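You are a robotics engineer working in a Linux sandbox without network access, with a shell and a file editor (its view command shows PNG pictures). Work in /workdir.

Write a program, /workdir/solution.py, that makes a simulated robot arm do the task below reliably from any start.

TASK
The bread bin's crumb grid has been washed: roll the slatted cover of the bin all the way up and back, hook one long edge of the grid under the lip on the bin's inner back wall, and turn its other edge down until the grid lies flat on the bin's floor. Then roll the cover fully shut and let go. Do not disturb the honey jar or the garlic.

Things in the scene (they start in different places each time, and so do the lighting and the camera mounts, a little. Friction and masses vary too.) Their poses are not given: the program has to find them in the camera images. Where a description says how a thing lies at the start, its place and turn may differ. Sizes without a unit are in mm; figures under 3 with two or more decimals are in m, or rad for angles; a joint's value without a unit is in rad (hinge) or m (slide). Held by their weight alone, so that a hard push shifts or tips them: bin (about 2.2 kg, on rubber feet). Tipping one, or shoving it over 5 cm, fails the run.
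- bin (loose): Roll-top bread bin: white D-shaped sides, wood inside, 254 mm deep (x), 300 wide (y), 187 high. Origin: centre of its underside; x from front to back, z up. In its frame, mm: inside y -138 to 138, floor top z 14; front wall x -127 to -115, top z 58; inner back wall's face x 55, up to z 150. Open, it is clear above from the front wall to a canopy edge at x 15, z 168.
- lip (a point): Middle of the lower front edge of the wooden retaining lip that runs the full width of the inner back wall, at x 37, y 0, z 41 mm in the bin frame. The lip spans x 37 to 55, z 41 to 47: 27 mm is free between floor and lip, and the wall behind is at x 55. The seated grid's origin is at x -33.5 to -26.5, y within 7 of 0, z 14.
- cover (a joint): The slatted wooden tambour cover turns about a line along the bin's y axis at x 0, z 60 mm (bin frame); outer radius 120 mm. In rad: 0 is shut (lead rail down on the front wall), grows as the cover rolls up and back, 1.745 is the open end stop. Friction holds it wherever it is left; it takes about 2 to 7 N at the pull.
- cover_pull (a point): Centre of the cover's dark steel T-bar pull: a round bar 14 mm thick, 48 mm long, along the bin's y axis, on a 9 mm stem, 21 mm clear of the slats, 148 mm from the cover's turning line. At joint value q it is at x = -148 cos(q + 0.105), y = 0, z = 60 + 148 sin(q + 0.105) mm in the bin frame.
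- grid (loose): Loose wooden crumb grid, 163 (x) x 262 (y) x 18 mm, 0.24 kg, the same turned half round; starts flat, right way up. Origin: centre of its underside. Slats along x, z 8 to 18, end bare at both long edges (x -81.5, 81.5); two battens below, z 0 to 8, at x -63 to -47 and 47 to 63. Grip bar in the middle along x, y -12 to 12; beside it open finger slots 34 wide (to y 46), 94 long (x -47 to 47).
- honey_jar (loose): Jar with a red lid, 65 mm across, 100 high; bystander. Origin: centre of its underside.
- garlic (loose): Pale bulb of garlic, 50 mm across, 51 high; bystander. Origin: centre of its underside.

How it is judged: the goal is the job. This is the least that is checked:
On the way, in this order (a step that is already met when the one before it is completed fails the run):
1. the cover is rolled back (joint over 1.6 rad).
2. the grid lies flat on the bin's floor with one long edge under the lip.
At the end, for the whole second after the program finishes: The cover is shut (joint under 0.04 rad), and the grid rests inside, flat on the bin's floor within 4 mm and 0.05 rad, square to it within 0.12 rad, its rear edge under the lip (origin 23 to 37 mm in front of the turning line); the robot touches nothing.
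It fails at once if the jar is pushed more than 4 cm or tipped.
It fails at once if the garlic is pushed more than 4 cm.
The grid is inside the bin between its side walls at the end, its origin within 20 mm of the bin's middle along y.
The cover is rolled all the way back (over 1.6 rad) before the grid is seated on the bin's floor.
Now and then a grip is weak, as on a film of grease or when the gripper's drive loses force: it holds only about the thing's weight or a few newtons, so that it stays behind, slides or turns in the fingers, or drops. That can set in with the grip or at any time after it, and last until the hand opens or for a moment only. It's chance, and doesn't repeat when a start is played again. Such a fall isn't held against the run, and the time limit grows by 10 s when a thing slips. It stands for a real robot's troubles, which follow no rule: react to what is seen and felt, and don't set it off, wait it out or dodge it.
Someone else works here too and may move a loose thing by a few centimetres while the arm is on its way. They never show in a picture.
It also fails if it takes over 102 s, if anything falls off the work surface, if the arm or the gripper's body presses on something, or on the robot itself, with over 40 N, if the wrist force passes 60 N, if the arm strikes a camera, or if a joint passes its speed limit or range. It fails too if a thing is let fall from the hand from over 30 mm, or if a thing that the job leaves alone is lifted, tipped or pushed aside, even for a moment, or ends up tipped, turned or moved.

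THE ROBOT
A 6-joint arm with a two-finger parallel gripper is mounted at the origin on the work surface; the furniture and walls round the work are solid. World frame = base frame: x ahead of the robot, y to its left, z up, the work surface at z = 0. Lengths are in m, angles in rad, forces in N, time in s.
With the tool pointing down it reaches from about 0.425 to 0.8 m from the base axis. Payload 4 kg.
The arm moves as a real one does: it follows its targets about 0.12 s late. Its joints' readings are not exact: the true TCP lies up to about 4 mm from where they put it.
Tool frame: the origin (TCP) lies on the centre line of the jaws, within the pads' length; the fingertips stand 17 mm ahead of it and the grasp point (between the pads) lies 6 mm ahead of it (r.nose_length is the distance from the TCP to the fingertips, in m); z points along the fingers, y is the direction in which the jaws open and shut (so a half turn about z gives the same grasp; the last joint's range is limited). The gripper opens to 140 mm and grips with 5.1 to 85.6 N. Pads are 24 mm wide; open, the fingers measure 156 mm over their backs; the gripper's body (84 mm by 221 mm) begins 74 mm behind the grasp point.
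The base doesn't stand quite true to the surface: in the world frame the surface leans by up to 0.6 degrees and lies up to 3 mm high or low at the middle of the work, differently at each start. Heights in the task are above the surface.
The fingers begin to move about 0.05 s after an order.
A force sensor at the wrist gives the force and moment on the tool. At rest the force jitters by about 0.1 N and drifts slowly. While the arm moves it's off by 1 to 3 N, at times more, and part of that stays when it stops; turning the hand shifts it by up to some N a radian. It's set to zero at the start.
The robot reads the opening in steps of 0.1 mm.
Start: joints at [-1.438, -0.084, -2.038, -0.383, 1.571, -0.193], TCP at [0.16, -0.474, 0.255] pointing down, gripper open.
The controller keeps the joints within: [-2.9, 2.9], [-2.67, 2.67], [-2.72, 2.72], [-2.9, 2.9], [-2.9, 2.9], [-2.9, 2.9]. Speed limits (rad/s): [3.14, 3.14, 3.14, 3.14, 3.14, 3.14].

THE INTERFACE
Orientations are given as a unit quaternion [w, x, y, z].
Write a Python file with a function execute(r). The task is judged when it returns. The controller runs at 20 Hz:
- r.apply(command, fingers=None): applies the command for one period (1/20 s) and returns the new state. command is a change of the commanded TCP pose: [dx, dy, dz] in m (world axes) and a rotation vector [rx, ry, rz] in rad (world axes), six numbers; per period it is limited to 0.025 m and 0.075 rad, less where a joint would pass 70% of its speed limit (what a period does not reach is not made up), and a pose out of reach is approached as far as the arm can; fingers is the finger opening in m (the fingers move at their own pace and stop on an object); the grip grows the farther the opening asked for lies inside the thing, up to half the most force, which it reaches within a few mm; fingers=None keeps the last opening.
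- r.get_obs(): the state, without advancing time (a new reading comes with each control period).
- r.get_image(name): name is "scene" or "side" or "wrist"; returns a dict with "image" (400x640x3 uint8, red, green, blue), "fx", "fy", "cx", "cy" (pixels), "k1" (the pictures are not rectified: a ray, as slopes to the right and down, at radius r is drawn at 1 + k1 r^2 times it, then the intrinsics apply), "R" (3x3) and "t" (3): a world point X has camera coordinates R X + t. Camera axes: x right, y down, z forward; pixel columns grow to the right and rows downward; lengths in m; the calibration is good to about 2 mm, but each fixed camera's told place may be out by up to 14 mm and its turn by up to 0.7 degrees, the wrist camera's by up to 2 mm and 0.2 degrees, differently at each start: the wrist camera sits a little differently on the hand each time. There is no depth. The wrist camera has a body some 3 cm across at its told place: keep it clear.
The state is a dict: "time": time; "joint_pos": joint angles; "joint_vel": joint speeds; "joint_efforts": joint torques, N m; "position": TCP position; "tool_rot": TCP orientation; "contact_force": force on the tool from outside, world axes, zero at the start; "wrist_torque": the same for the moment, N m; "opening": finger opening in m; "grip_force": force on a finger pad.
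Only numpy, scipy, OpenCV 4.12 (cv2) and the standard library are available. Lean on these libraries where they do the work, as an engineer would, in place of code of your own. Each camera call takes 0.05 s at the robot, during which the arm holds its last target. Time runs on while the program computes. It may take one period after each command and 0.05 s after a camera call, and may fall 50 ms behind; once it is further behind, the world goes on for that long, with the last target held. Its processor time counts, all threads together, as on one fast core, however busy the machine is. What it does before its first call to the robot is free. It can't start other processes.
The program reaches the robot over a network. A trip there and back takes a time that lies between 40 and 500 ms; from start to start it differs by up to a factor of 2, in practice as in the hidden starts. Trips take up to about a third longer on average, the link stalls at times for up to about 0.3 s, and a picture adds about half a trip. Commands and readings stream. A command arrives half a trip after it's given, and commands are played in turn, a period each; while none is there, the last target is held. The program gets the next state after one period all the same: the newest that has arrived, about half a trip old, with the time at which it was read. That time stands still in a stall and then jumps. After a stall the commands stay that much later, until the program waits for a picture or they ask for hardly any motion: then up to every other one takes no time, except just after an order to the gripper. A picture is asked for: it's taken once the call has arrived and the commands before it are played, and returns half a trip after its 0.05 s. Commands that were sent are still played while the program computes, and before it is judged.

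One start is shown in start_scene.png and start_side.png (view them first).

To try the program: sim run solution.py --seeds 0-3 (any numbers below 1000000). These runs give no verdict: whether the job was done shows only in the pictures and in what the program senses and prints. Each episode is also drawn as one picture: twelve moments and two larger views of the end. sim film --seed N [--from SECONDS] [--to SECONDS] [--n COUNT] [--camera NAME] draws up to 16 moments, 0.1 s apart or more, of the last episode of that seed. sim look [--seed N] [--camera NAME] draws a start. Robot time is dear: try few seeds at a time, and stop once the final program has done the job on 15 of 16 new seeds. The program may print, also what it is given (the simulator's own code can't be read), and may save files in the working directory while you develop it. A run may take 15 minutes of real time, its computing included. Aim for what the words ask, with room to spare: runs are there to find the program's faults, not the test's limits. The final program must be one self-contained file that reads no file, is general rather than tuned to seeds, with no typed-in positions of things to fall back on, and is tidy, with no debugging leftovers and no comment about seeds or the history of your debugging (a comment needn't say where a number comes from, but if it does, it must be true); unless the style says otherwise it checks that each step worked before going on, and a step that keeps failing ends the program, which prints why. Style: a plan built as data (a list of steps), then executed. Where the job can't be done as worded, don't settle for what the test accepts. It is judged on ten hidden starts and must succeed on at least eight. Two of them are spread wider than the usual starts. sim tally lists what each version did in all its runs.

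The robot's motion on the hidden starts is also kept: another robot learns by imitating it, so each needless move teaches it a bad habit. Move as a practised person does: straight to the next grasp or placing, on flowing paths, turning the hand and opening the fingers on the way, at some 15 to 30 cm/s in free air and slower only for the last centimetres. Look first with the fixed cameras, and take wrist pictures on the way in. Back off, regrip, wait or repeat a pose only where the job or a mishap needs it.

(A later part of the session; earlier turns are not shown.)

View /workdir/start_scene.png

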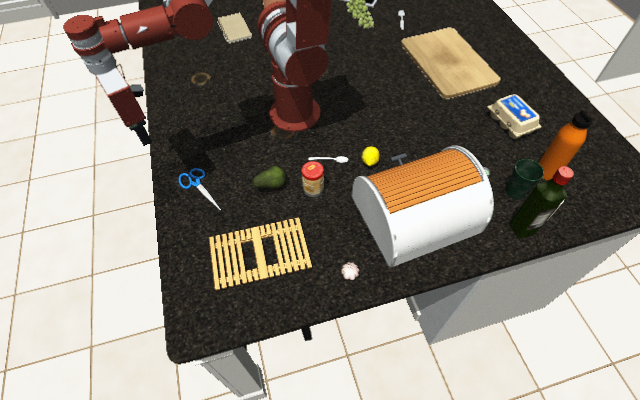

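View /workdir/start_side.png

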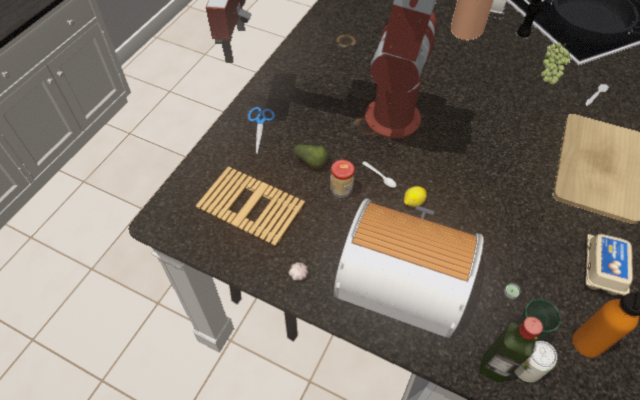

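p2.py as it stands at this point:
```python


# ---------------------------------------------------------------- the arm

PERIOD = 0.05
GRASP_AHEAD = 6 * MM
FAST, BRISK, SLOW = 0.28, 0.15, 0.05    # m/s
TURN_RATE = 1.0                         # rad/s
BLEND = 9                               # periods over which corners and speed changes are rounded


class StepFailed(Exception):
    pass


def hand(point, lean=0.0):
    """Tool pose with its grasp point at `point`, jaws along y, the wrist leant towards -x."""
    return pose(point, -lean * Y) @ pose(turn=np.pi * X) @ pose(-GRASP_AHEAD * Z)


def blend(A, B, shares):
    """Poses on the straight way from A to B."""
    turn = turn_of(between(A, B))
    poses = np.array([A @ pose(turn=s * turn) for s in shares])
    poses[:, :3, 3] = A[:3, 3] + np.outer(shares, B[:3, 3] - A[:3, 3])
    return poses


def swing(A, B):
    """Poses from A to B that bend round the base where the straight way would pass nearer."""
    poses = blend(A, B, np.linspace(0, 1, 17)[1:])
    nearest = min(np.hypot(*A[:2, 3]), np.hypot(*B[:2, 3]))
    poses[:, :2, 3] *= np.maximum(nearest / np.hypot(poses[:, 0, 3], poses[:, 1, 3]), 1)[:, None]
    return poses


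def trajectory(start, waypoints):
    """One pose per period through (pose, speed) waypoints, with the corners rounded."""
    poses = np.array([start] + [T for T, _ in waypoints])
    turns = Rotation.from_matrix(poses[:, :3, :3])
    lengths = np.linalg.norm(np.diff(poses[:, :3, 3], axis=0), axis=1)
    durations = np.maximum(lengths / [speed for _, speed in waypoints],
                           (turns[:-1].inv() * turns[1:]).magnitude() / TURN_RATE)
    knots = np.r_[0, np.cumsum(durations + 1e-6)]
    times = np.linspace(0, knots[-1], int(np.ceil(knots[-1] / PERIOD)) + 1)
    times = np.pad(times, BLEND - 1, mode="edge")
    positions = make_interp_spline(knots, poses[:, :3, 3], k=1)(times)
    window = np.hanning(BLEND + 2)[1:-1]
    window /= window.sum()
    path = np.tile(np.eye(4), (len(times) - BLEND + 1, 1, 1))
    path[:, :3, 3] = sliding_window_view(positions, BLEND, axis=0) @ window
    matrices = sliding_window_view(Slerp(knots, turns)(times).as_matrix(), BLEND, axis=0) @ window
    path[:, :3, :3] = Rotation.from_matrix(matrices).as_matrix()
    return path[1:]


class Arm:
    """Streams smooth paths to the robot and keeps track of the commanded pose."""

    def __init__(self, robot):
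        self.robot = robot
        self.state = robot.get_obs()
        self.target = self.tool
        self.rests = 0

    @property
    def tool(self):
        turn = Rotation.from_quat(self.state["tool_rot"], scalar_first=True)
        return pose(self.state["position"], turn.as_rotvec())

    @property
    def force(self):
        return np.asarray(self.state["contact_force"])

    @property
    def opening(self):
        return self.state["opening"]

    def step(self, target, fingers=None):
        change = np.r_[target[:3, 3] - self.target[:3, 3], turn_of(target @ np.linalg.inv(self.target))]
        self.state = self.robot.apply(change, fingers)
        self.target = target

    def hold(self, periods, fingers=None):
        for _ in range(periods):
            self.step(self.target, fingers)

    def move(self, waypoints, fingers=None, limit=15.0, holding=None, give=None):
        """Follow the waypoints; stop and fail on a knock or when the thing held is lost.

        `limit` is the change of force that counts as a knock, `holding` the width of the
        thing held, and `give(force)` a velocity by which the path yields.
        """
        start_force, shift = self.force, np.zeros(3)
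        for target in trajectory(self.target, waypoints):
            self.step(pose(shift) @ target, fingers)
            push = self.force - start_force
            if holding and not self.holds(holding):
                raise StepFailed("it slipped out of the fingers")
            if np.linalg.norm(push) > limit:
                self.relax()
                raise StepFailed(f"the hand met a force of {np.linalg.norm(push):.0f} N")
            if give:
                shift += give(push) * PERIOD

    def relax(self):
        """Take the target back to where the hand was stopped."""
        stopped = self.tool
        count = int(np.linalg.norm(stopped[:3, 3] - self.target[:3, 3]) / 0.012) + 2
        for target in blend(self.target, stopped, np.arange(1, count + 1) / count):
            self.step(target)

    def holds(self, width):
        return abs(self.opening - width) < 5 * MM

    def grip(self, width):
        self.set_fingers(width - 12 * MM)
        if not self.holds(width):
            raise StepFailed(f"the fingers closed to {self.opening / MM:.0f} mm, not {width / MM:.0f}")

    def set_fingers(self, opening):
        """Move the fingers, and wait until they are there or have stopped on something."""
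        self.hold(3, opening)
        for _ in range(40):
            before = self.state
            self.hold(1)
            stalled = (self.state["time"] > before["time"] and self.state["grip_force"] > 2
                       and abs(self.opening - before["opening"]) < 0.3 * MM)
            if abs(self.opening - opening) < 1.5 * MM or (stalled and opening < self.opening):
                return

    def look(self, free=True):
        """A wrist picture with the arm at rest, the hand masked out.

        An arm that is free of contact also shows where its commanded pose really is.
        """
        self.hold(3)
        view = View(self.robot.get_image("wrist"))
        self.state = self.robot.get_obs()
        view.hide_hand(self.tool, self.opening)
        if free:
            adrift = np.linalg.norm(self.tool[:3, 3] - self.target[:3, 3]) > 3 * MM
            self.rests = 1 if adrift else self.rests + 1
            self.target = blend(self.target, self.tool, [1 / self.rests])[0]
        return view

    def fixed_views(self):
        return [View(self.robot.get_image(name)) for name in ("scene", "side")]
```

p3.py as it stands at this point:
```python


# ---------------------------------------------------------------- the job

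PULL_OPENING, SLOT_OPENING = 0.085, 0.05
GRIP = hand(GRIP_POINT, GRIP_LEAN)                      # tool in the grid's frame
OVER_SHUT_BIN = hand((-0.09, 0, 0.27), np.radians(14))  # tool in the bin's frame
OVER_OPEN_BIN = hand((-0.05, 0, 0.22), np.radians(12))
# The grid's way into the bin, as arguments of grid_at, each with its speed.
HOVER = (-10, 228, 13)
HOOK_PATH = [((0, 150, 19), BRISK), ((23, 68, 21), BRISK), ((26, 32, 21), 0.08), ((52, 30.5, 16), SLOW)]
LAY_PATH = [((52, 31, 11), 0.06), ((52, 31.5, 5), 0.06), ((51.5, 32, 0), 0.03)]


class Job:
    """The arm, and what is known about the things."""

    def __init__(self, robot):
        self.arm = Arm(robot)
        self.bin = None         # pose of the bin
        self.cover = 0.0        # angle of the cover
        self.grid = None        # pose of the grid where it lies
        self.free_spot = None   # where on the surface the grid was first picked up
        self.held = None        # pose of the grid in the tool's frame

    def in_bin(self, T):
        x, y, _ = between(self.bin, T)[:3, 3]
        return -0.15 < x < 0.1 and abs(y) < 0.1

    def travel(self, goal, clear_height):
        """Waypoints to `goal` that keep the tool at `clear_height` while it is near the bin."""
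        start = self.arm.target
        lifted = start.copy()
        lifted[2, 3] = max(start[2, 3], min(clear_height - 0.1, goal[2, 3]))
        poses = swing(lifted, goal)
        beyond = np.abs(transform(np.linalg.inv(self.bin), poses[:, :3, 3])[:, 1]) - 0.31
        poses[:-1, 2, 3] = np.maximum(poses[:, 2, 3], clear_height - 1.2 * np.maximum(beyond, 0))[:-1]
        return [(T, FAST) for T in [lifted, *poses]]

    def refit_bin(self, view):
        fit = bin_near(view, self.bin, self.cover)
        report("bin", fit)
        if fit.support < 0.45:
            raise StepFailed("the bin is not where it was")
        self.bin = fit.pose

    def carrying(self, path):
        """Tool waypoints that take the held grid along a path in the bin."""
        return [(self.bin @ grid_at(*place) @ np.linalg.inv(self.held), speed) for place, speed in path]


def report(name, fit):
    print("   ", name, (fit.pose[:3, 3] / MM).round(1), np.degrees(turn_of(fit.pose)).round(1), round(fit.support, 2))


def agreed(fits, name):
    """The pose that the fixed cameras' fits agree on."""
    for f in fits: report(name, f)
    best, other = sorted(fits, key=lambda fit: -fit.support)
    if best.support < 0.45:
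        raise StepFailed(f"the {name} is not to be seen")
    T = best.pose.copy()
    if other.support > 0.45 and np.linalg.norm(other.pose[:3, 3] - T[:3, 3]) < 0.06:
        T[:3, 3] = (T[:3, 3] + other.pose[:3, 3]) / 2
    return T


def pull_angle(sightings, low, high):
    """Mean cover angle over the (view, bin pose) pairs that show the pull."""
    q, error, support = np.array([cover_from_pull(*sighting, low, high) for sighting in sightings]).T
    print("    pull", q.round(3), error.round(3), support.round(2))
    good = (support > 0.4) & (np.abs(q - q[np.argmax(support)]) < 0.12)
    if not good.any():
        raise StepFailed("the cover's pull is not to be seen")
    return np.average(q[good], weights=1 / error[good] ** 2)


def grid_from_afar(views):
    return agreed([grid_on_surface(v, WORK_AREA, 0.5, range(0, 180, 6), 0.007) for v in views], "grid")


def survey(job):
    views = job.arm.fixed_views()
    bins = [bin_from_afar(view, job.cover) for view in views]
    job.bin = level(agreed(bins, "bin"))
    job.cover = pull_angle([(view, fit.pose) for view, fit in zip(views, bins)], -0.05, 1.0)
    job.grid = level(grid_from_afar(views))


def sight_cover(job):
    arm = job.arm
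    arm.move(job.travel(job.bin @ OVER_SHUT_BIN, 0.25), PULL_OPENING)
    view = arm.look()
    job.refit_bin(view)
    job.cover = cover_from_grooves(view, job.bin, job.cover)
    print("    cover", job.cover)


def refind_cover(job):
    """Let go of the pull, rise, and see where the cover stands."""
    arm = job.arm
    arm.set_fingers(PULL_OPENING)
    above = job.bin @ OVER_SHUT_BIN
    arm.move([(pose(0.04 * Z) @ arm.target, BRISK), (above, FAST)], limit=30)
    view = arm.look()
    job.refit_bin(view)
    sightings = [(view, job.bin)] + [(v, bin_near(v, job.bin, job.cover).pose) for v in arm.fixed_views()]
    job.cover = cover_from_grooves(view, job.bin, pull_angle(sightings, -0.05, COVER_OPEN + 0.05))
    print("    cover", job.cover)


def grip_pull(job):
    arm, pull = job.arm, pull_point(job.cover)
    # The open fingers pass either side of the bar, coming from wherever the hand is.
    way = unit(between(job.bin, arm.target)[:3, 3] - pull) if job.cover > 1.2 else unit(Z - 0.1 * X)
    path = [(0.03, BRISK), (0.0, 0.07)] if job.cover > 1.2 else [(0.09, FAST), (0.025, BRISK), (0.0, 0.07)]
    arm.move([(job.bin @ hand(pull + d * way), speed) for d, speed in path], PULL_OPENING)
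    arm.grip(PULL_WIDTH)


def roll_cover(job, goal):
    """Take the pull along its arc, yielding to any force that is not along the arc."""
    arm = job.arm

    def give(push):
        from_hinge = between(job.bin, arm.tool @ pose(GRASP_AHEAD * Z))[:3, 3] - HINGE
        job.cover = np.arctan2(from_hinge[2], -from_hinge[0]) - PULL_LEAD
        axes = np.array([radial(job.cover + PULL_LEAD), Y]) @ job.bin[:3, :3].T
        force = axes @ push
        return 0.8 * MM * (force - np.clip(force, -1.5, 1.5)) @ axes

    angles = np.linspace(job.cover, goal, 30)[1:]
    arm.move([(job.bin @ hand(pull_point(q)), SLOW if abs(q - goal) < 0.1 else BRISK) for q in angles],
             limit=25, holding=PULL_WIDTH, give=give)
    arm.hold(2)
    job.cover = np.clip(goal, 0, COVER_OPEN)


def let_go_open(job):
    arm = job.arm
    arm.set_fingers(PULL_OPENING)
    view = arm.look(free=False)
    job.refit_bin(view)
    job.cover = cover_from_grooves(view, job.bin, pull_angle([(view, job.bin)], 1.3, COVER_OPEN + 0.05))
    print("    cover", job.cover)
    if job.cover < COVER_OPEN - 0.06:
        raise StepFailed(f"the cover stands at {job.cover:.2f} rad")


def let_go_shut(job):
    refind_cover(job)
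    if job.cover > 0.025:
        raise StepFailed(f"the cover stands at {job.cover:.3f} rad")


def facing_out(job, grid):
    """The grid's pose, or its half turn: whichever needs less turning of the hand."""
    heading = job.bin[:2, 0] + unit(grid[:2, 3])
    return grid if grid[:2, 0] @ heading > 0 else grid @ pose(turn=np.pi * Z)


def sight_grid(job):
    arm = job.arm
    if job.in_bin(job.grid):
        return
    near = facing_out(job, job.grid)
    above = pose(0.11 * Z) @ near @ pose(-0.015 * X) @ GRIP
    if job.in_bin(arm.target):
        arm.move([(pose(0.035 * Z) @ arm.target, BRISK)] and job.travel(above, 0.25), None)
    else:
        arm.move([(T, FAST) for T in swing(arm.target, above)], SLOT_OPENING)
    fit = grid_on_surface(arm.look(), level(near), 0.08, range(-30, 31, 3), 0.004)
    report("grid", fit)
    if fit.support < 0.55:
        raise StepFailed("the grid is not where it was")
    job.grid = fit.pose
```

```bash
cd /workdir; python3 - <<'E'
s=open('p2.py').read()
s=s.replace('''        start_force, shift = self.force, np.zeros(3)
        for target in trajectory(self.target, waypoints):
            self.step(pose(shift) @ target, fingers)
            push = self.force - start_force
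''','''        path, shift = trajectory(self.target, waypoints), np.zeros(3)
        for i, target in enumerate(path):
            self.step(pose(shift) @ target, fingers if i >= 0.4 * len(path) else None)
            push = self.force - self.free_force
''')
s=s.replace('''        `limit` is the change of force that counts as a knock, `holding` the width of the
        thing held, and `give(force)` a velocity by which the path yields.''','''        The fingers are set on the way. `limit` is the force that counts as a knock, `holding`
        the width of the thing held, and `give(force)` a velocity by which the path yields.''')
s=s.replace("        self.rests = 0\n","        self.free_force = self.force\n        self.rests = 0\n")
s=s.replace("        if free:\n","        if free:\n            self.free_force = self.force\n").replace("also shows where its commanded pose really is.","also shows its true commanded pose and the sensor's zero.")
open('p2.py','w').write(s)
E
cat > p3.py <<'E'


# ---------------------------------------------------------------- the job

PULL_OPENING, SLOT_OPENING = 0.08, 0.05
GRIP = hand(GRIP_POINT, GRIP_LEAN)                      # tool in the grid's frame
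OVER_SHUT_BIN = hand((-0.09, 0, 0.27), np.radians(14))  # tool in the bin's frame
OVER_OPEN_BIN = hand((-0.045, 0, 0.215), np.radians(12))
CLEAR_OF_BIN = 0.25                                     # tool height for passing over the bin
# The grid's way into the bin: arguments of grid_at, each with the speed to get there.
HOVER = (0, 228, 13)
HOOK_PATH = [((0, 150, 19), BRISK), ((23, 68, 21), BRISK), ((26, 32, 21), 0.08), ((52, 30.5, 16), SLOW)]
LAY_PATH = [((52, 31, 11), 0.06), ((52, 31.5, 5), 0.06), ((51.5, 32, 0), 0.03)]


class Job:
    """The arm, and what is known about the things."""

    def __init__(self, robot):
        self.arm = Arm(robot)
        self.bin = None         # pose of the bin
        self.cover = 0.0        # angle of the cover
        self.grid = None        # pose of the grid where it lies
        self.free_spot = None   # where on the surface the grid was first picked up
        self.held = None        # pose of the grid in the tool's frame

    def in_bin(self, T):
        x, y, _ = between(self.bin, T)[:3, 3]
        return -0.15 < x < 0.1 and abs(y) < 0.08

    def seated(self):
        T = between(self.bin, self.grid)
        return T[2, 2] > np.cos(0.07) and abs(T[2, 3] - SEAT[2]) < 7 * MM

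    def travel(self, goal, height=CLEAR_OF_BIN):
        """Waypoints to `goal`: up clear of the small things, and at `height` while near the bin."""
        def lowest(poses):
            aside = np.abs(transform(np.linalg.inv(self.bin), poses[..., :3, 3])[..., 1])
            return np.maximum(poses[..., 2, 3], height - np.clip(1.2 * (aside - 0.31), 0, 0.11))

        lifted = self.arm.target.copy()
        lifted[2, 3] = lowest(lifted)
        poses = swing(lifted, goal)
        poses[:, 2, 3] = lowest(poses)
        return [(T, FAST) for T in (lifted, *poses, goal)]

    def carrying(self, path):
        """Tool waypoints that take the held grid along a path in the bin."""
        return [(self.bin @ grid_at(*place) @ np.linalg.inv(self.held), speed) for place, speed in path]

    def refit_bin(self, view):
        fit = bin_near(view, self.bin, self.cover)
        report("bin", fit)
        self.bin = trusted(fit, 0.45, "the bin")

    def refit_held(self, view, support):
        """See how the grid sits in the fingers; it may have turned about the line of the jaws."""
        tool, pads = self.arm.tool, pose(GRASP_AHEAD * Z)
        starts = [tool @ pads @ pose(turn=np.radians(turn) * Y) @ between(pads, self.held)
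                  for turn in (0, 6, -6, 14, -14, 24, -24, 36, -36, 50, -50)]
        fit = best_fit(view, GRID_EDGES, starts, IN_HAND, (8, 5, 3, 2), 0.7)
        report("held", fit._replace(pose=between(tool @ self.held, fit.pose)))
        self.held = between(tool, trusted(fit, support, "the grid in the hand"))

    def grip_on_grid(self):
        """The grasp point in the held grid's frame, and the hand's lean against the grid."""
        tool = np.linalg.inv(self.held)
        return transform(tool, GRASP_AHEAD * Z), np.arctan2(tool[0, 2], -tool[2, 2])


def report(name, fit):
    print("   ", name, (fit.pose[:3, 3] / MM).round(1), np.degrees(turn_of(fit.pose)).round(1), round(fit.support, 2))


def trusted(fit, support, name):
    if fit.support < support:
        raise StepFailed(f"{name} cannot be made out in the picture")
    return fit.pose


def agreed(fits, name):
    """The better of the fixed cameras' two fits, moved to their mean place if they agree."""
    for f in fits: report(name, f)
    best, other = sorted(fits, key=lambda fit: -fit.support)
    T = trusted(best, 0.45, name).copy()
    if other.support > 0.45 and np.linalg.norm(other.pose[:3, 3] - T[:3, 3]) < 0.06:
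        T[:3, 3] = (T[:3, 3] + other.pose[:3, 3]) / 2
    return T


def pull_angle(sightings, low, high):
    """Mean cover angle over the (view, bin pose) pairs that show the pull."""
    q, error, support = np.array([cover_from_pull(*sighting, low, high) for sighting in sightings]).T
    print("    pull", q.round(3), error.round(3), support.round(2))
    good = (support > 0.4) & (np.abs(q - q[np.argmax(support)]) < 0.12)
    if not good.any():
        raise StepFailed("the cover's pull cannot be made out in the pictures")
    return np.average(q[good], weights=1 / error[good] ** 2)


def grid_from_afar(views):
    return agreed([grid_on_surface(v, WORK_AREA, 0.5, range(0, 180, 6), 0.007) for v in views], "the grid")


def survey(job):
    views = job.arm.fixed_views()
    bins = [bin_from_afar(view, job.cover) for view in views]
    job.bin = level(agreed(bins, "the bin"))
    job.cover = pull_angle([(view, fit.pose) for view, fit in zip(views, bins)], -0.05, 1.0)
    job.grid = level(grid_from_afar(views))


# The cover.

def read_cover(job, view):
    job.refit_bin(view)
    job.cover = cover_from_grooves(view, job.bin, job.cover)
    print("    cover", round(job.cover, 3))


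def sight_shut_cover(job):
    job.arm.move(job.travel(job.bin @ OVER_SHUT_BIN), PULL_OPENING)
    read_cover(job, job.arm.look())


def sight_open_cover(job):
    arm, above = job.arm, job.bin @ OVER_OPEN_BIN
    inside = arm.target[2, 3] < 0.15
    arm.move([(arm.target @ pose(-0.06 * inside * Z), BRISK), (above, FAST)], PULL_OPENING)
    read_cover(job, arm.look())


def rise_from_pull(job):
    """Let go of the pull, rise, and see where the cover stands."""
    arm = job.arm
    arm.set_fingers(PULL_OPENING)
    lifted = arm.target.copy()
    lifted[2, 3] = min(lifted[2, 3] + 0.09, CLEAR_OF_BIN)
    arm.move([(lifted, FAST), (job.bin @ OVER_SHUT_BIN, FAST)], limit=30)
    view = arm.look()
    job.refit_bin(view)
    sightings = [(view, job.bin)] + [(v, bin_near(v, job.bin, job.cover).pose) for v in arm.fixed_views()]
    job.cover = cover_from_grooves(view, job.bin, pull_angle(sightings, -0.05, COVER_OPEN + 0.05))
    print("    cover", round(job.cover, 3))


def grip_pull(job):
    """Pinch the bar by its ends, so that it can turn between the pads as the cover rolls."""
    arm, pull = job.arm, pull_point(job.cover)
    if job.cover > 1.2:
        path = [(pull + 0.025 * unit(between(job.bin, arm.target)[:3, 3] - pull), BRISK)]
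    else:
        path = [(pull + 0.08 * Z, FAST), (pull + 0.025 * Z, BRISK)]
    arm.move([(job.bin @ hand(point), speed) for point, speed in path + [(pull, 0.07)]])
    arm.grip(PULL_WIDTH)


def roll_cover(job, goal):
    """Take the pull along its arc, yielding to any force that is not along the arc."""
    arm = job.arm

    def give(push):
        x, _, z = transform(between(job.bin, arm.tool), GRASP_AHEAD * Z) - HINGE
        job.cover = np.arctan2(z, -x) - PULL_LEAD
        axes = np.array([radial(job.cover + PULL_LEAD), Y]) @ job.bin[:3, :3].T
        force = axes @ push
        return 0.8 * MM * (force - np.clip(force, -1.5, 1.5)) @ axes

    angles = np.linspace(job.cover, goal, 30)[1:]
    arm.move([(job.bin @ hand(pull_point(q)), SLOW if abs(q - goal) < 0.1 else BRISK) for q in angles],
             limit=28, holding=PULL_WIDTH, give=give)
    arm.hold(2)
    job.cover = np.clip(goal, 0, COVER_OPEN)


def leave_cover_open(job):
    job.arm.set_fingers(PULL_OPENING)
    view = job.arm.look()
    job.refit_bin(view)
    job.cover = cover_from_grooves(view, job.bin, pull_angle([(view, job.bin)], 1.3, COVER_OPEN + 0.05))
    print("    cover", round(job.cover, 3))
    if job.cover < COVER_OPEN - 0.06:
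        raise StepFailed(f"the cover stands at {job.cover:.2f} rad")


def leave_cover_shut(job):
    rise_from_pull(job)
    if job.cover > 0.025:
        raise StepFailed(f"the cover stands at {job.cover:.3f} rad")


# The grid.

def sight_grid(job):
    """Go over the grid, by whichever of its two long edges needs less turning of the hand."""
    arm, near = job.arm, job.grid
    if near[:2, 0] @ (job.bin[:2, 0] + unit(near[:2, 3])) < 0:
        near = near @ pose(turn=np.pi * Z)
    arm.move(job.travel(pose(0.115 * Z) @ near @ pose(-0.015 * X) @ GRIP), SLOT_OPENING)
    fit = grid_on_surface(arm.look(), level(near), 0.08, range(-30, 31, 3), 0.004)
    report("grid", fit)
    job.grid = trusted(fit, 0.55, "the grid")


def grip_grid(job):
    arm, grip = job.arm, job.grid @ GRIP
    up = -grip[:3, 2] if job.in_bin(job.grid) else job.grid[:3, 2]
    arm.move([(pose(0.06 * up) @ grip, FAST), (pose(0.022 * up) @ grip, BRISK), (grip, SLOW)], limit=12)
    arm.grip(BAR_WIDTH)
    job.held = between(arm.tool, job.grid)
    if job.free_spot is None:
        job.free_spot = job.grid


def way_out_of_bin(job):
    """The held grid's path from where it is in the bin back up to the hover."""
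    T = between(job.bin, job.arm.target @ job.held)
    x, _, z = transform(T, REAR_EDGE) / MM
    tilt = np.degrees(turn_of(T)[1])
    z, tilt = max(z + 2, 30), max(tilt + 2, 16)
    path = [((x, z, tilt), SLOW), ((min(x, 22), z + 2, max(tilt, 21)), SLOW)]
    path += [((min(x, back), height, max(tilt, 21)), BRISK) for back, height in ((20, 68), (0, 150)) if height > z]
    return path + [(HOVER, BRISK)]


def carry_grid(job):
    arm = job.arm
    if job.in_bin(arm.target):
        waypoints = job.carrying(way_out_of_bin(job))
    else:
        (hover, _), = job.carrying([(HOVER, FAST)])
        waypoints = job.travel(hover, hover[2, 3])
    arm.move(waypoints, holding=BAR_WIDTH)


def line_up_grid(job):
    """One picture shows both the bin and how the grid sits in the fingers."""
    view = job.arm.look()
    job.refit_held(view, 0.45)
    view.hide(transform(job.arm.tool @ job.held, GRID_BOX))
    job.refit_bin(view)
    point, lean = job.grip_on_grid()
    slid, turned = (point - GRIP_POINT) / MM, np.degrees(lean - GRIP_LEAN)
    if not (-15 < slid[0] < 5 and slid[2] < 7 and -4 < turned < 8):
        raise StepFailed("the grid has shifted in the fingers")


def seat_grid(job):
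    """Down past the canopy, rear edge in under the lip, front edge down to the floor."""
    job.arm.move(job.carrying([(HOVER, SLOW)] + HOOK_PATH + LAY_PATH), holding=BAR_WIDTH)


def leave_grid(job):
    arm = job.arm
    arm.set_fingers(SLOT_OPENING)
    starts = [job.bin @ pose(SEAT), job.bin @ grid_at(45, 26, 15)]
    fit = best_fit(arm.look(), GRID_EDGES, starts, IN_HAND, (8, 5, 3, 2), 0.7)
    report("seat", fit._replace(pose=between(job.bin, fit.pose)))
    job.grid = trusted(fit, 0.2, "the grid")
    if not job.seated():
        raise StepFailed("the grid does not lie flat")


# Recoveries. Each returns the name of the step to go on with.

def then(action, resume):
    def recover(job):
        action(job)
        return resume
    return recover


def find_loose_grid(job):
    """Rise with open fingers and look where the grid has come to rest."""
    arm = job.arm
    arm.set_fingers(SLOT_OPENING)
    if job.in_bin(arm.target):
        inside = arm.target[2, 3] < 0.18
        arm.move([(arm.target @ pose(-0.08 * inside * Z), BRISK), (job.bin @ OVER_SHUT_BIN, FAST)], limit=30)
    else:
        arm.move([(pose(max(0.16 - arm.target[2, 3], 0.01) * Z) @ arm.target, BRISK)], limit=30)
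        try:
            job.grid = grid_from_afar(arm.fixed_views())
            if not job.in_bin(job.grid):
                return "sight the grid"
        except StepFailed:
            pass
        arm.move(job.travel(job.bin @ OVER_SHUT_BIN))
    view = arm.look()
    job.refit_bin(view)
    fit = grid_in_bin(view, job.bin)
    report("in bin", fit._replace(pose=between(job.bin, fit.pose)))
    if fit.support < 0.3:
        job.grid = grid_from_afar(arm.fixed_views())
        return "sight the grid"
    job.grid = fit.pose
    return "sight the open cover" if job.seated() else "grip the grid"


def put_grid_back(job):
    """Lay a badly held grid where it was picked up, to grip it afresh."""
    arm = job.arm
    if arm.holds(BAR_WIDTH):
        point, lean = job.grip_on_grid()
        down = job.free_spot @ hand(point + MM * Z, np.clip(lean, 0, np.radians(50)))
        droop = 0.09 * abs(np.sin(lean - GRIP_LEAN))
        waypoints = job.travel(pose((0.11 + droop) * Z) @ down, CLEAR_OF_BIN + droop)
        arm.move(waypoints + [(pose((0.02 + droop) * Z) @ down, BRISK), (down, SLOW)], limit=20, holding=BAR_WIDTH)
        arm.set_fingers(SLOT_OPENING)
        job.grid = job.free_spot
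        return "sight the grid"
    return find_loose_grid(job)


def after_carry_mishap(job):
    """The grid was lost, or knocked against something while still held."""
    arm = job.arm
    arm.hold(4)
    if not arm.holds(BAR_WIDTH):
        return find_loose_grid(job)
    job.refit_held(arm.look(free=False), 0.25)
    return "carry the grid over the bin" if job.in_bin(arm.target) else put_grid_back(job)


Step = namedtuple("Step", "name action recover")
REGRIP_TO_OPEN = then(rise_from_pull, "grip the pull to open")
REGRIP_TO_SHUT = then(rise_from_pull, "grip the pull to shut")
# The pull is aimed a little past each stop, to make up for the give of the arm and the pads.
PLAN = [
    Step("find the bin and the grid", survey, then(survey, "sight the shut cover")),
    Step("sight the shut cover", sight_shut_cover, then(survey, "sight the shut cover")),
    Step("grip the pull to open", grip_pull, REGRIP_TO_OPEN),
    Step("roll the cover back", partial(roll_cover, goal=COVER_OPEN + 0.02), REGRIP_TO_OPEN),
    Step("leave the cover open", leave_cover_open, REGRIP_TO_OPEN),
    Step("sight the grid", sight_grid, find_loose_grid),
    Step("grip the grid", grip_grid, find_loose_grid),
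    Step("carry the grid over the bin", carry_grid, after_carry_mishap),
    Step("line the grid up", line_up_grid, put_grid_back),
    Step("hook the grid and turn it down", seat_grid, after_carry_mishap),
    Step("leave the grid seated", leave_grid, find_loose_grid),
    Step("sight the open cover", sight_open_cover, REGRIP_TO_SHUT),
    Step("grip the pull to shut", grip_pull, REGRIP_TO_SHUT),
    Step("roll the cover shut", partial(roll_cover, goal=-0.025), REGRIP_TO_SHUT),
    Step("leave the cover shut", leave_cover_shut, REGRIP_TO_SHUT),
]
MOST_FAILURES = 4


def execute(r):
    job, names = Job(r), [step.name for step in PLAN]
    failures = dict.fromkeys(names, 0)
    index, failed = 0, False
    while index < len(PLAN):
        step = PLAN[index]
        try:
            if failed:
                index, failed = names.index(step.recover(job)), False
            else:
                print("  >", step.name, round(job.arm.state["time"], 1))
                step.action(job)
                index += 1
        except StepFailed as reason:
            failures[step.name] += 1
            failed = True
            print(f"Could not {step.name}: {reason}.")
            if failures[step.name] == MOST_FAILURES:
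                print("Giving up: this step keeps failing.")
                return
    print("The grid is seated and the cover is shut.")
E
sed -i 's/^BAR_WIDTH, PULL_WIDTH.*/&\nGRID_BOX = np.array(list(product((-84, 84), (-134, 134), (0, 18)))) * MM/' p1.py
cat p1.py p2.py p3.py rec.py > dev.py; sim run dev.py --seeds 0-2
```

```text
seed 0: stopped at 31.89 s: the force at the wrist passed 60 N (31.89 s, 0.21 s of it while the program computed)
  peaks (forces smoothed over 0.04 s; joint_speed as a share of its limit): {'wrist_N': 60.55, 'joint_speed': 0.69}
  printed:
      > find the bin and the grid 0.0
        the bin [451.6 299.5  12.6] [  0.    0.3 -10.7] 0.93
        the bin [454.6 294.9   3.8] [  0.6   0.3 -11.1] 1.0
        pull [0.442 0.472] [0.025 0.04 ] [0.44 0.84]
        the grid [ 578.1 -174.6    6.9] [-1.000e-01  0.000e+00  1.582e+02] 1.0
        the grid [ 584.7 -172.4    1.2] [  0.   -0.  158.5] 0.88
      > sight the shut cover 0.0
        bin [460.8 292.3   4.8] [  0.2  -0.6 -10.8] 0.96
        cover 0.401
      > grip the pull to open 4.7
      > roll the cover back 6.5
      > leave the cover open 8.6
        bin [461.4 293.1   4.1] [  0.3   0.1 -11.1] 0.96
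        pull [1.678] [0.007] [0.94]
        cover 1.684
    Could not leave the cover open: the cover stands at 1.68 rad.
        bin [462.  293.2   4.8] [  0.3  -0.6 -11.1] 0.97
        pull [1.714 1.68  1.686] [0.008 0.009 0.008] [0.89 0.91 0.97]
        cover 1.696
      > grip the pull to open 11.0
      > roll the cover back 13.3
      > leave the cover open 14.1
        bin [462.  293.    3.7] [  0.3  -0.1 -11.1] 0.8
        pull [1.741] [0.007] [0.94]
        cover 1.745
      > sight the grid 14.8
        grid [ 590.4 -176.3    1.4] [  0.2  -0.  -21.5] 1.0
      > grip the grid 17.5
      > carry the grid over the bin 19.3
      > line the grid up 22.1
        held [-0.6  0.8 -0.7] [0.2 0.2 0.1] 0.8
        bin [462.7 292.8   3.9] [  0.2  -0.7 -11.2] 0.93
      > hook the grid and turn it down 22.6
      > leave the grid seated 25.5
        seat [-26.6   2.2  14.4] [-0.3  1.   0.1] 0.38
      > sight the open cover 26.6
        bin [462.1 292.8   4.4] [  0.1  -0.5 -11.2] 0.91
        cover 1.753
      > grip the pull to shut 28.4
      > roll the cover shut 30.4
    saved d/run_5529120465.pkl
seed 1: ran (53.03 s, 0.16 s of it while the program computed)
  peaks (forces smoothed over 0.04 s; joint_speed as a share of its limit): {'wrist_N': 59.63, 'joint_speed': 0.54}
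  printed:
      > find the bin and the grid 0.0
        the bin [ 540.1 -308.9   -9.9] [ 0.   0.3 10.5] 0.94
        the bin [ 529.6 -311.7   -1.8] [-0.1  0.4 10.1] 0.83
        pull [0.068 0.032] [0.019 0.014] [0.78 0.94]
        the grid [585.  340.    1.9] [ 0.2  0.1 39.5] 0.85
        the grid [576.5 339.2   1.7] [-0.   0.1 39.2] 0.99
      > sight the shut cover 0.0
        bin [ 533.5 -304.6   -1.2] [ 0.1  0.1 10.5] 0.85
        cover 0.036
      > grip the pull to open 2.6
      > roll the cover back 4.6
      > leave the cover open 7.1
        bin [ 535.7 -303.    -1.3] [ 0.   0.2 10. ] 0.89
        pull [1.637] [0.007] [0.46]
        cover 1.661
    Could not leave the cover open: the cover stands at 1.66 rad.
        bin [ 535.9 -302.8   -1.4] [ 0.2 -0.  10. ] 0.8
        pull [1.714 1.651 1.658] [0.008 0.009 0.009] [0.53 0.84 1.  ]
        cover 1.668
      > grip the pull to open 9.4
      > roll the cover back 11.7
      > leave the cover open 12.5
        bin [ 535.9 -302.    -1.9] [ 0.   0.2 10. ] 0.94
        pull [1.772] [0.007] [0.53]
        cover 1.744
      > sight the grid 13.2
        grid [574.4 349.5  -1.5] [ 0.1  0.1 39.5] 0.72
      > grip the grid 16.5
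      > carry the grid over the bin 18.3
      > line the grid up 21.7
        held [-4.3  2.3 -0.8] [0.3 0.3 0.1] 0.8
        bin [ 536.  -302.    -1.8] [ 0.2 -0.3 10. ] 0.82
      > hook the grid and turn it down 22.0
      > leave the grid seated 25.0
        seat [-40.5  -2.4  16. ] [-0.   1.7  0. ] 0.58
      > sight the open cover 25.6
        bin [ 535.8 -301.9   -1.3] [ 0.2 -0.1 10.1] 0.83
        cover 1.756
      > grip the pull to shut 27.3
      > roll the cover shut 29.0
    Could not roll the cover shut: the hand met a force of 30 N.
        bin [ 531.7 -299.8   -1.3] [ 0.3 -0.2 10.4] 0.8
        pull [1.091 1.031 1.048] [0.007 0.017 0.016] [0.59 0.92 0.78]
        cover 1.082
      > grip the pull to shut 32.0
      > roll the cover shut 34.1
      > leave the cover shut 36.0
        bin [ 530.9 -299.2   -1.2] [ 0.3  0.1 10.3] 0.81
        pull [0.024 1.059 0.028] [0.024 0.015 0.015] [0.92 0.53 0.88]
        cover 0.025
    Could not leave the cover shut: the cover stands at 0.025 rad.
        bin [ 530.8 -299.2   -1.2] [ 0.3  0.2 10.3] 0.86
        pull [ 0.01  -0.014  0.028] [0.025 0.016 0.015] [0.92 0.82 0.91]
        cover 0.025
      > grip the pull to shut 39.4
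      > roll the cover shut 41.7
    Could not roll the cover shut: the hand met a force of 43 N.
        bin [ 531.5 -299.6   -1.2] [ 0.3  0.2 10.3] 0.83
        pull [ 0.033 -0.02   0.029] [0.033 0.016 0.015] [0.81 0.75 0.81]
        cover 0.025
      > grip the pull to shut 44.1
      > roll the cover shut 46.4
    Could not roll the cover shut: the hand met a force of 48 N.
        bin [ 532.  -299.9   -1.2] [ 0.3  0.2 10.4] 0.83
        pull [ 0.038 -0.021  0.033] [0.032 0.016 0.015] [0.81 0.82 0.88]
        cover 0.024
      > grip the pull to shut 48.8
      > roll the cover shut 51.1
    Could not roll the cover shut: the hand met a force of 45 N.
    Giving up: this step keeps failing.
    saved d/run_5543498178.pkl
seed 2: stopped at 48.02 s: the force at the wrist passed 60 N (48.02 s, 0.69 s of it while the program computed)
  peaks (forces smoothed over 0.04 s; joint_speed as a share of its limit): {'wrist_N': 64.37, 'joint_speed': 0.7}; upsets: ['grid was moved 19 mm at 17.8 s']
  printed:
      > find the bin and the grid 0.0
        the bin [493.  256.9  -2.1] [ 0.1  0.2 -8.8] 0.98
        the bin [517.3 254.2  -4.6] [ 0.4 -0.2 -8.9] 0.99
        pull [0.272 0.284] [0.022 0.03 ] [0.53 0.91]
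        the grid [ 549.  -199.6   -6.6] [-1.000e-01 -2.000e-01  1.072e+02] 0.99
        the grid [ 575.5 -197.7   -3.5] [ -0.   -0.3 107.2] 0.82
      > sight the shut cover 0.0
        bin [498.3 245.5   0.8] [ 0.1 -0.8 -9.4] 0.91
        cover 0.29
      > grip the pull to open 4.7
      > roll the cover back 6.7
      > leave the cover open 8.9
        bin [4.995e+02 2.467e+02 1.000e-01] [ 0.2 -0.  -9.6] 0.9
        pull [1.663] [0.007] [0.91]
        cover 1.667
    Could not leave the cover open: the cover stands at 1.67 rad.
        bin [500.3 246.4   0.8] [ 0.2 -0.8 -9.6] 0.91
        pull [1.721 1.669 1.671] [0.008 0.008 0.008] [0.89 0.94 0.97]
        cover 1.68
      > grip the pull to open 11.5
      > roll the cover back 14.0
      > leave the cover open 14.8
        bin [501.2 246.5  -1.1] [ 0.3 -0.6 -9.6] 0.73
        pull [1.761] [0.007] [0.59]
        cover 1.743
      > sight the grid 15.7
        grid [ 570.  -219.2   -3.2] [  0.1  -0.  -73.1] 1.0
      > grip the grid 18.4
      > carry the grid over the bin 20.3
      > line the grid up 23.1
        held [-0.6  0.5  0.2] [ 0.   0.3 -0. ] 0.79
        bin [501.5 246.2  -0.6] [ 0.3 -1.  -9.6] 0.79
      > hook the grid and turn it down 23.6
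      > leave the grid seated 26.5
        seat [-41.7   2.   20.6] [-0.5  5.6 -0.3] 0.54
    Could not leave the grid seated: the grid does not lie flat.
        bin [500.4 246.3   0.8] [ 0.2 -0.8 -9.6] 0.86
        in bin [-25.5   0.9  19.7] [0.2 0.9 0.1] 0.52
      > sight the open cover 29.6
        bin [5.004e+02 2.466e+02 5.000e-01] [ 0.2 -0.6 -9.6] 0.88
        cover 1.751
      > grip the pull to shut 31.3
      > roll the cover shut 33.0
    Could not roll the cover shut: the hand met a force of 28 N.
        bin [501.2 246.7   0.8] [ 0.2 -0.8 -9.7] 0.96
        pull [0.915 0.891 0.912] [0.008 0.022 0.022] [0.86 0.47 0.62]
        cover 0.924
      > grip the pull to shut 36.4
      > roll the cover shut 39.0
      > leave the cover shut 40.7
        bin [501.  246.6   0.9] [ 0.2 -0.7 -9.7] 0.88
        pull [ 0.021  0.012 -0.01 ] [0.027 0.014 0.017] [0.67 0.88 0.78]
        cover 0.033
    Could not leave the cover shut: the cover stands at 0.033 rad.
        bin [500.9 246.7   0.8] [ 0.3 -0.6 -9.6] 0.98
        pull [0.02  0.009 0.021] [0.026 0.014 0.019] [0.74 0.84 0.78]
        cover 0.032
      > grip the pull to shut 44.7
      > roll the cover shut 47.4
    saved d/run_5543141056.pkl
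seed 0 drawn, picture: /workdir/pics/film_17_0.png
seed 1 drawn, picture: /workdir/pics/film_17_1.png
seed 2 drawn, picture: /workdir/pics/film_17_2.png
3 run
```

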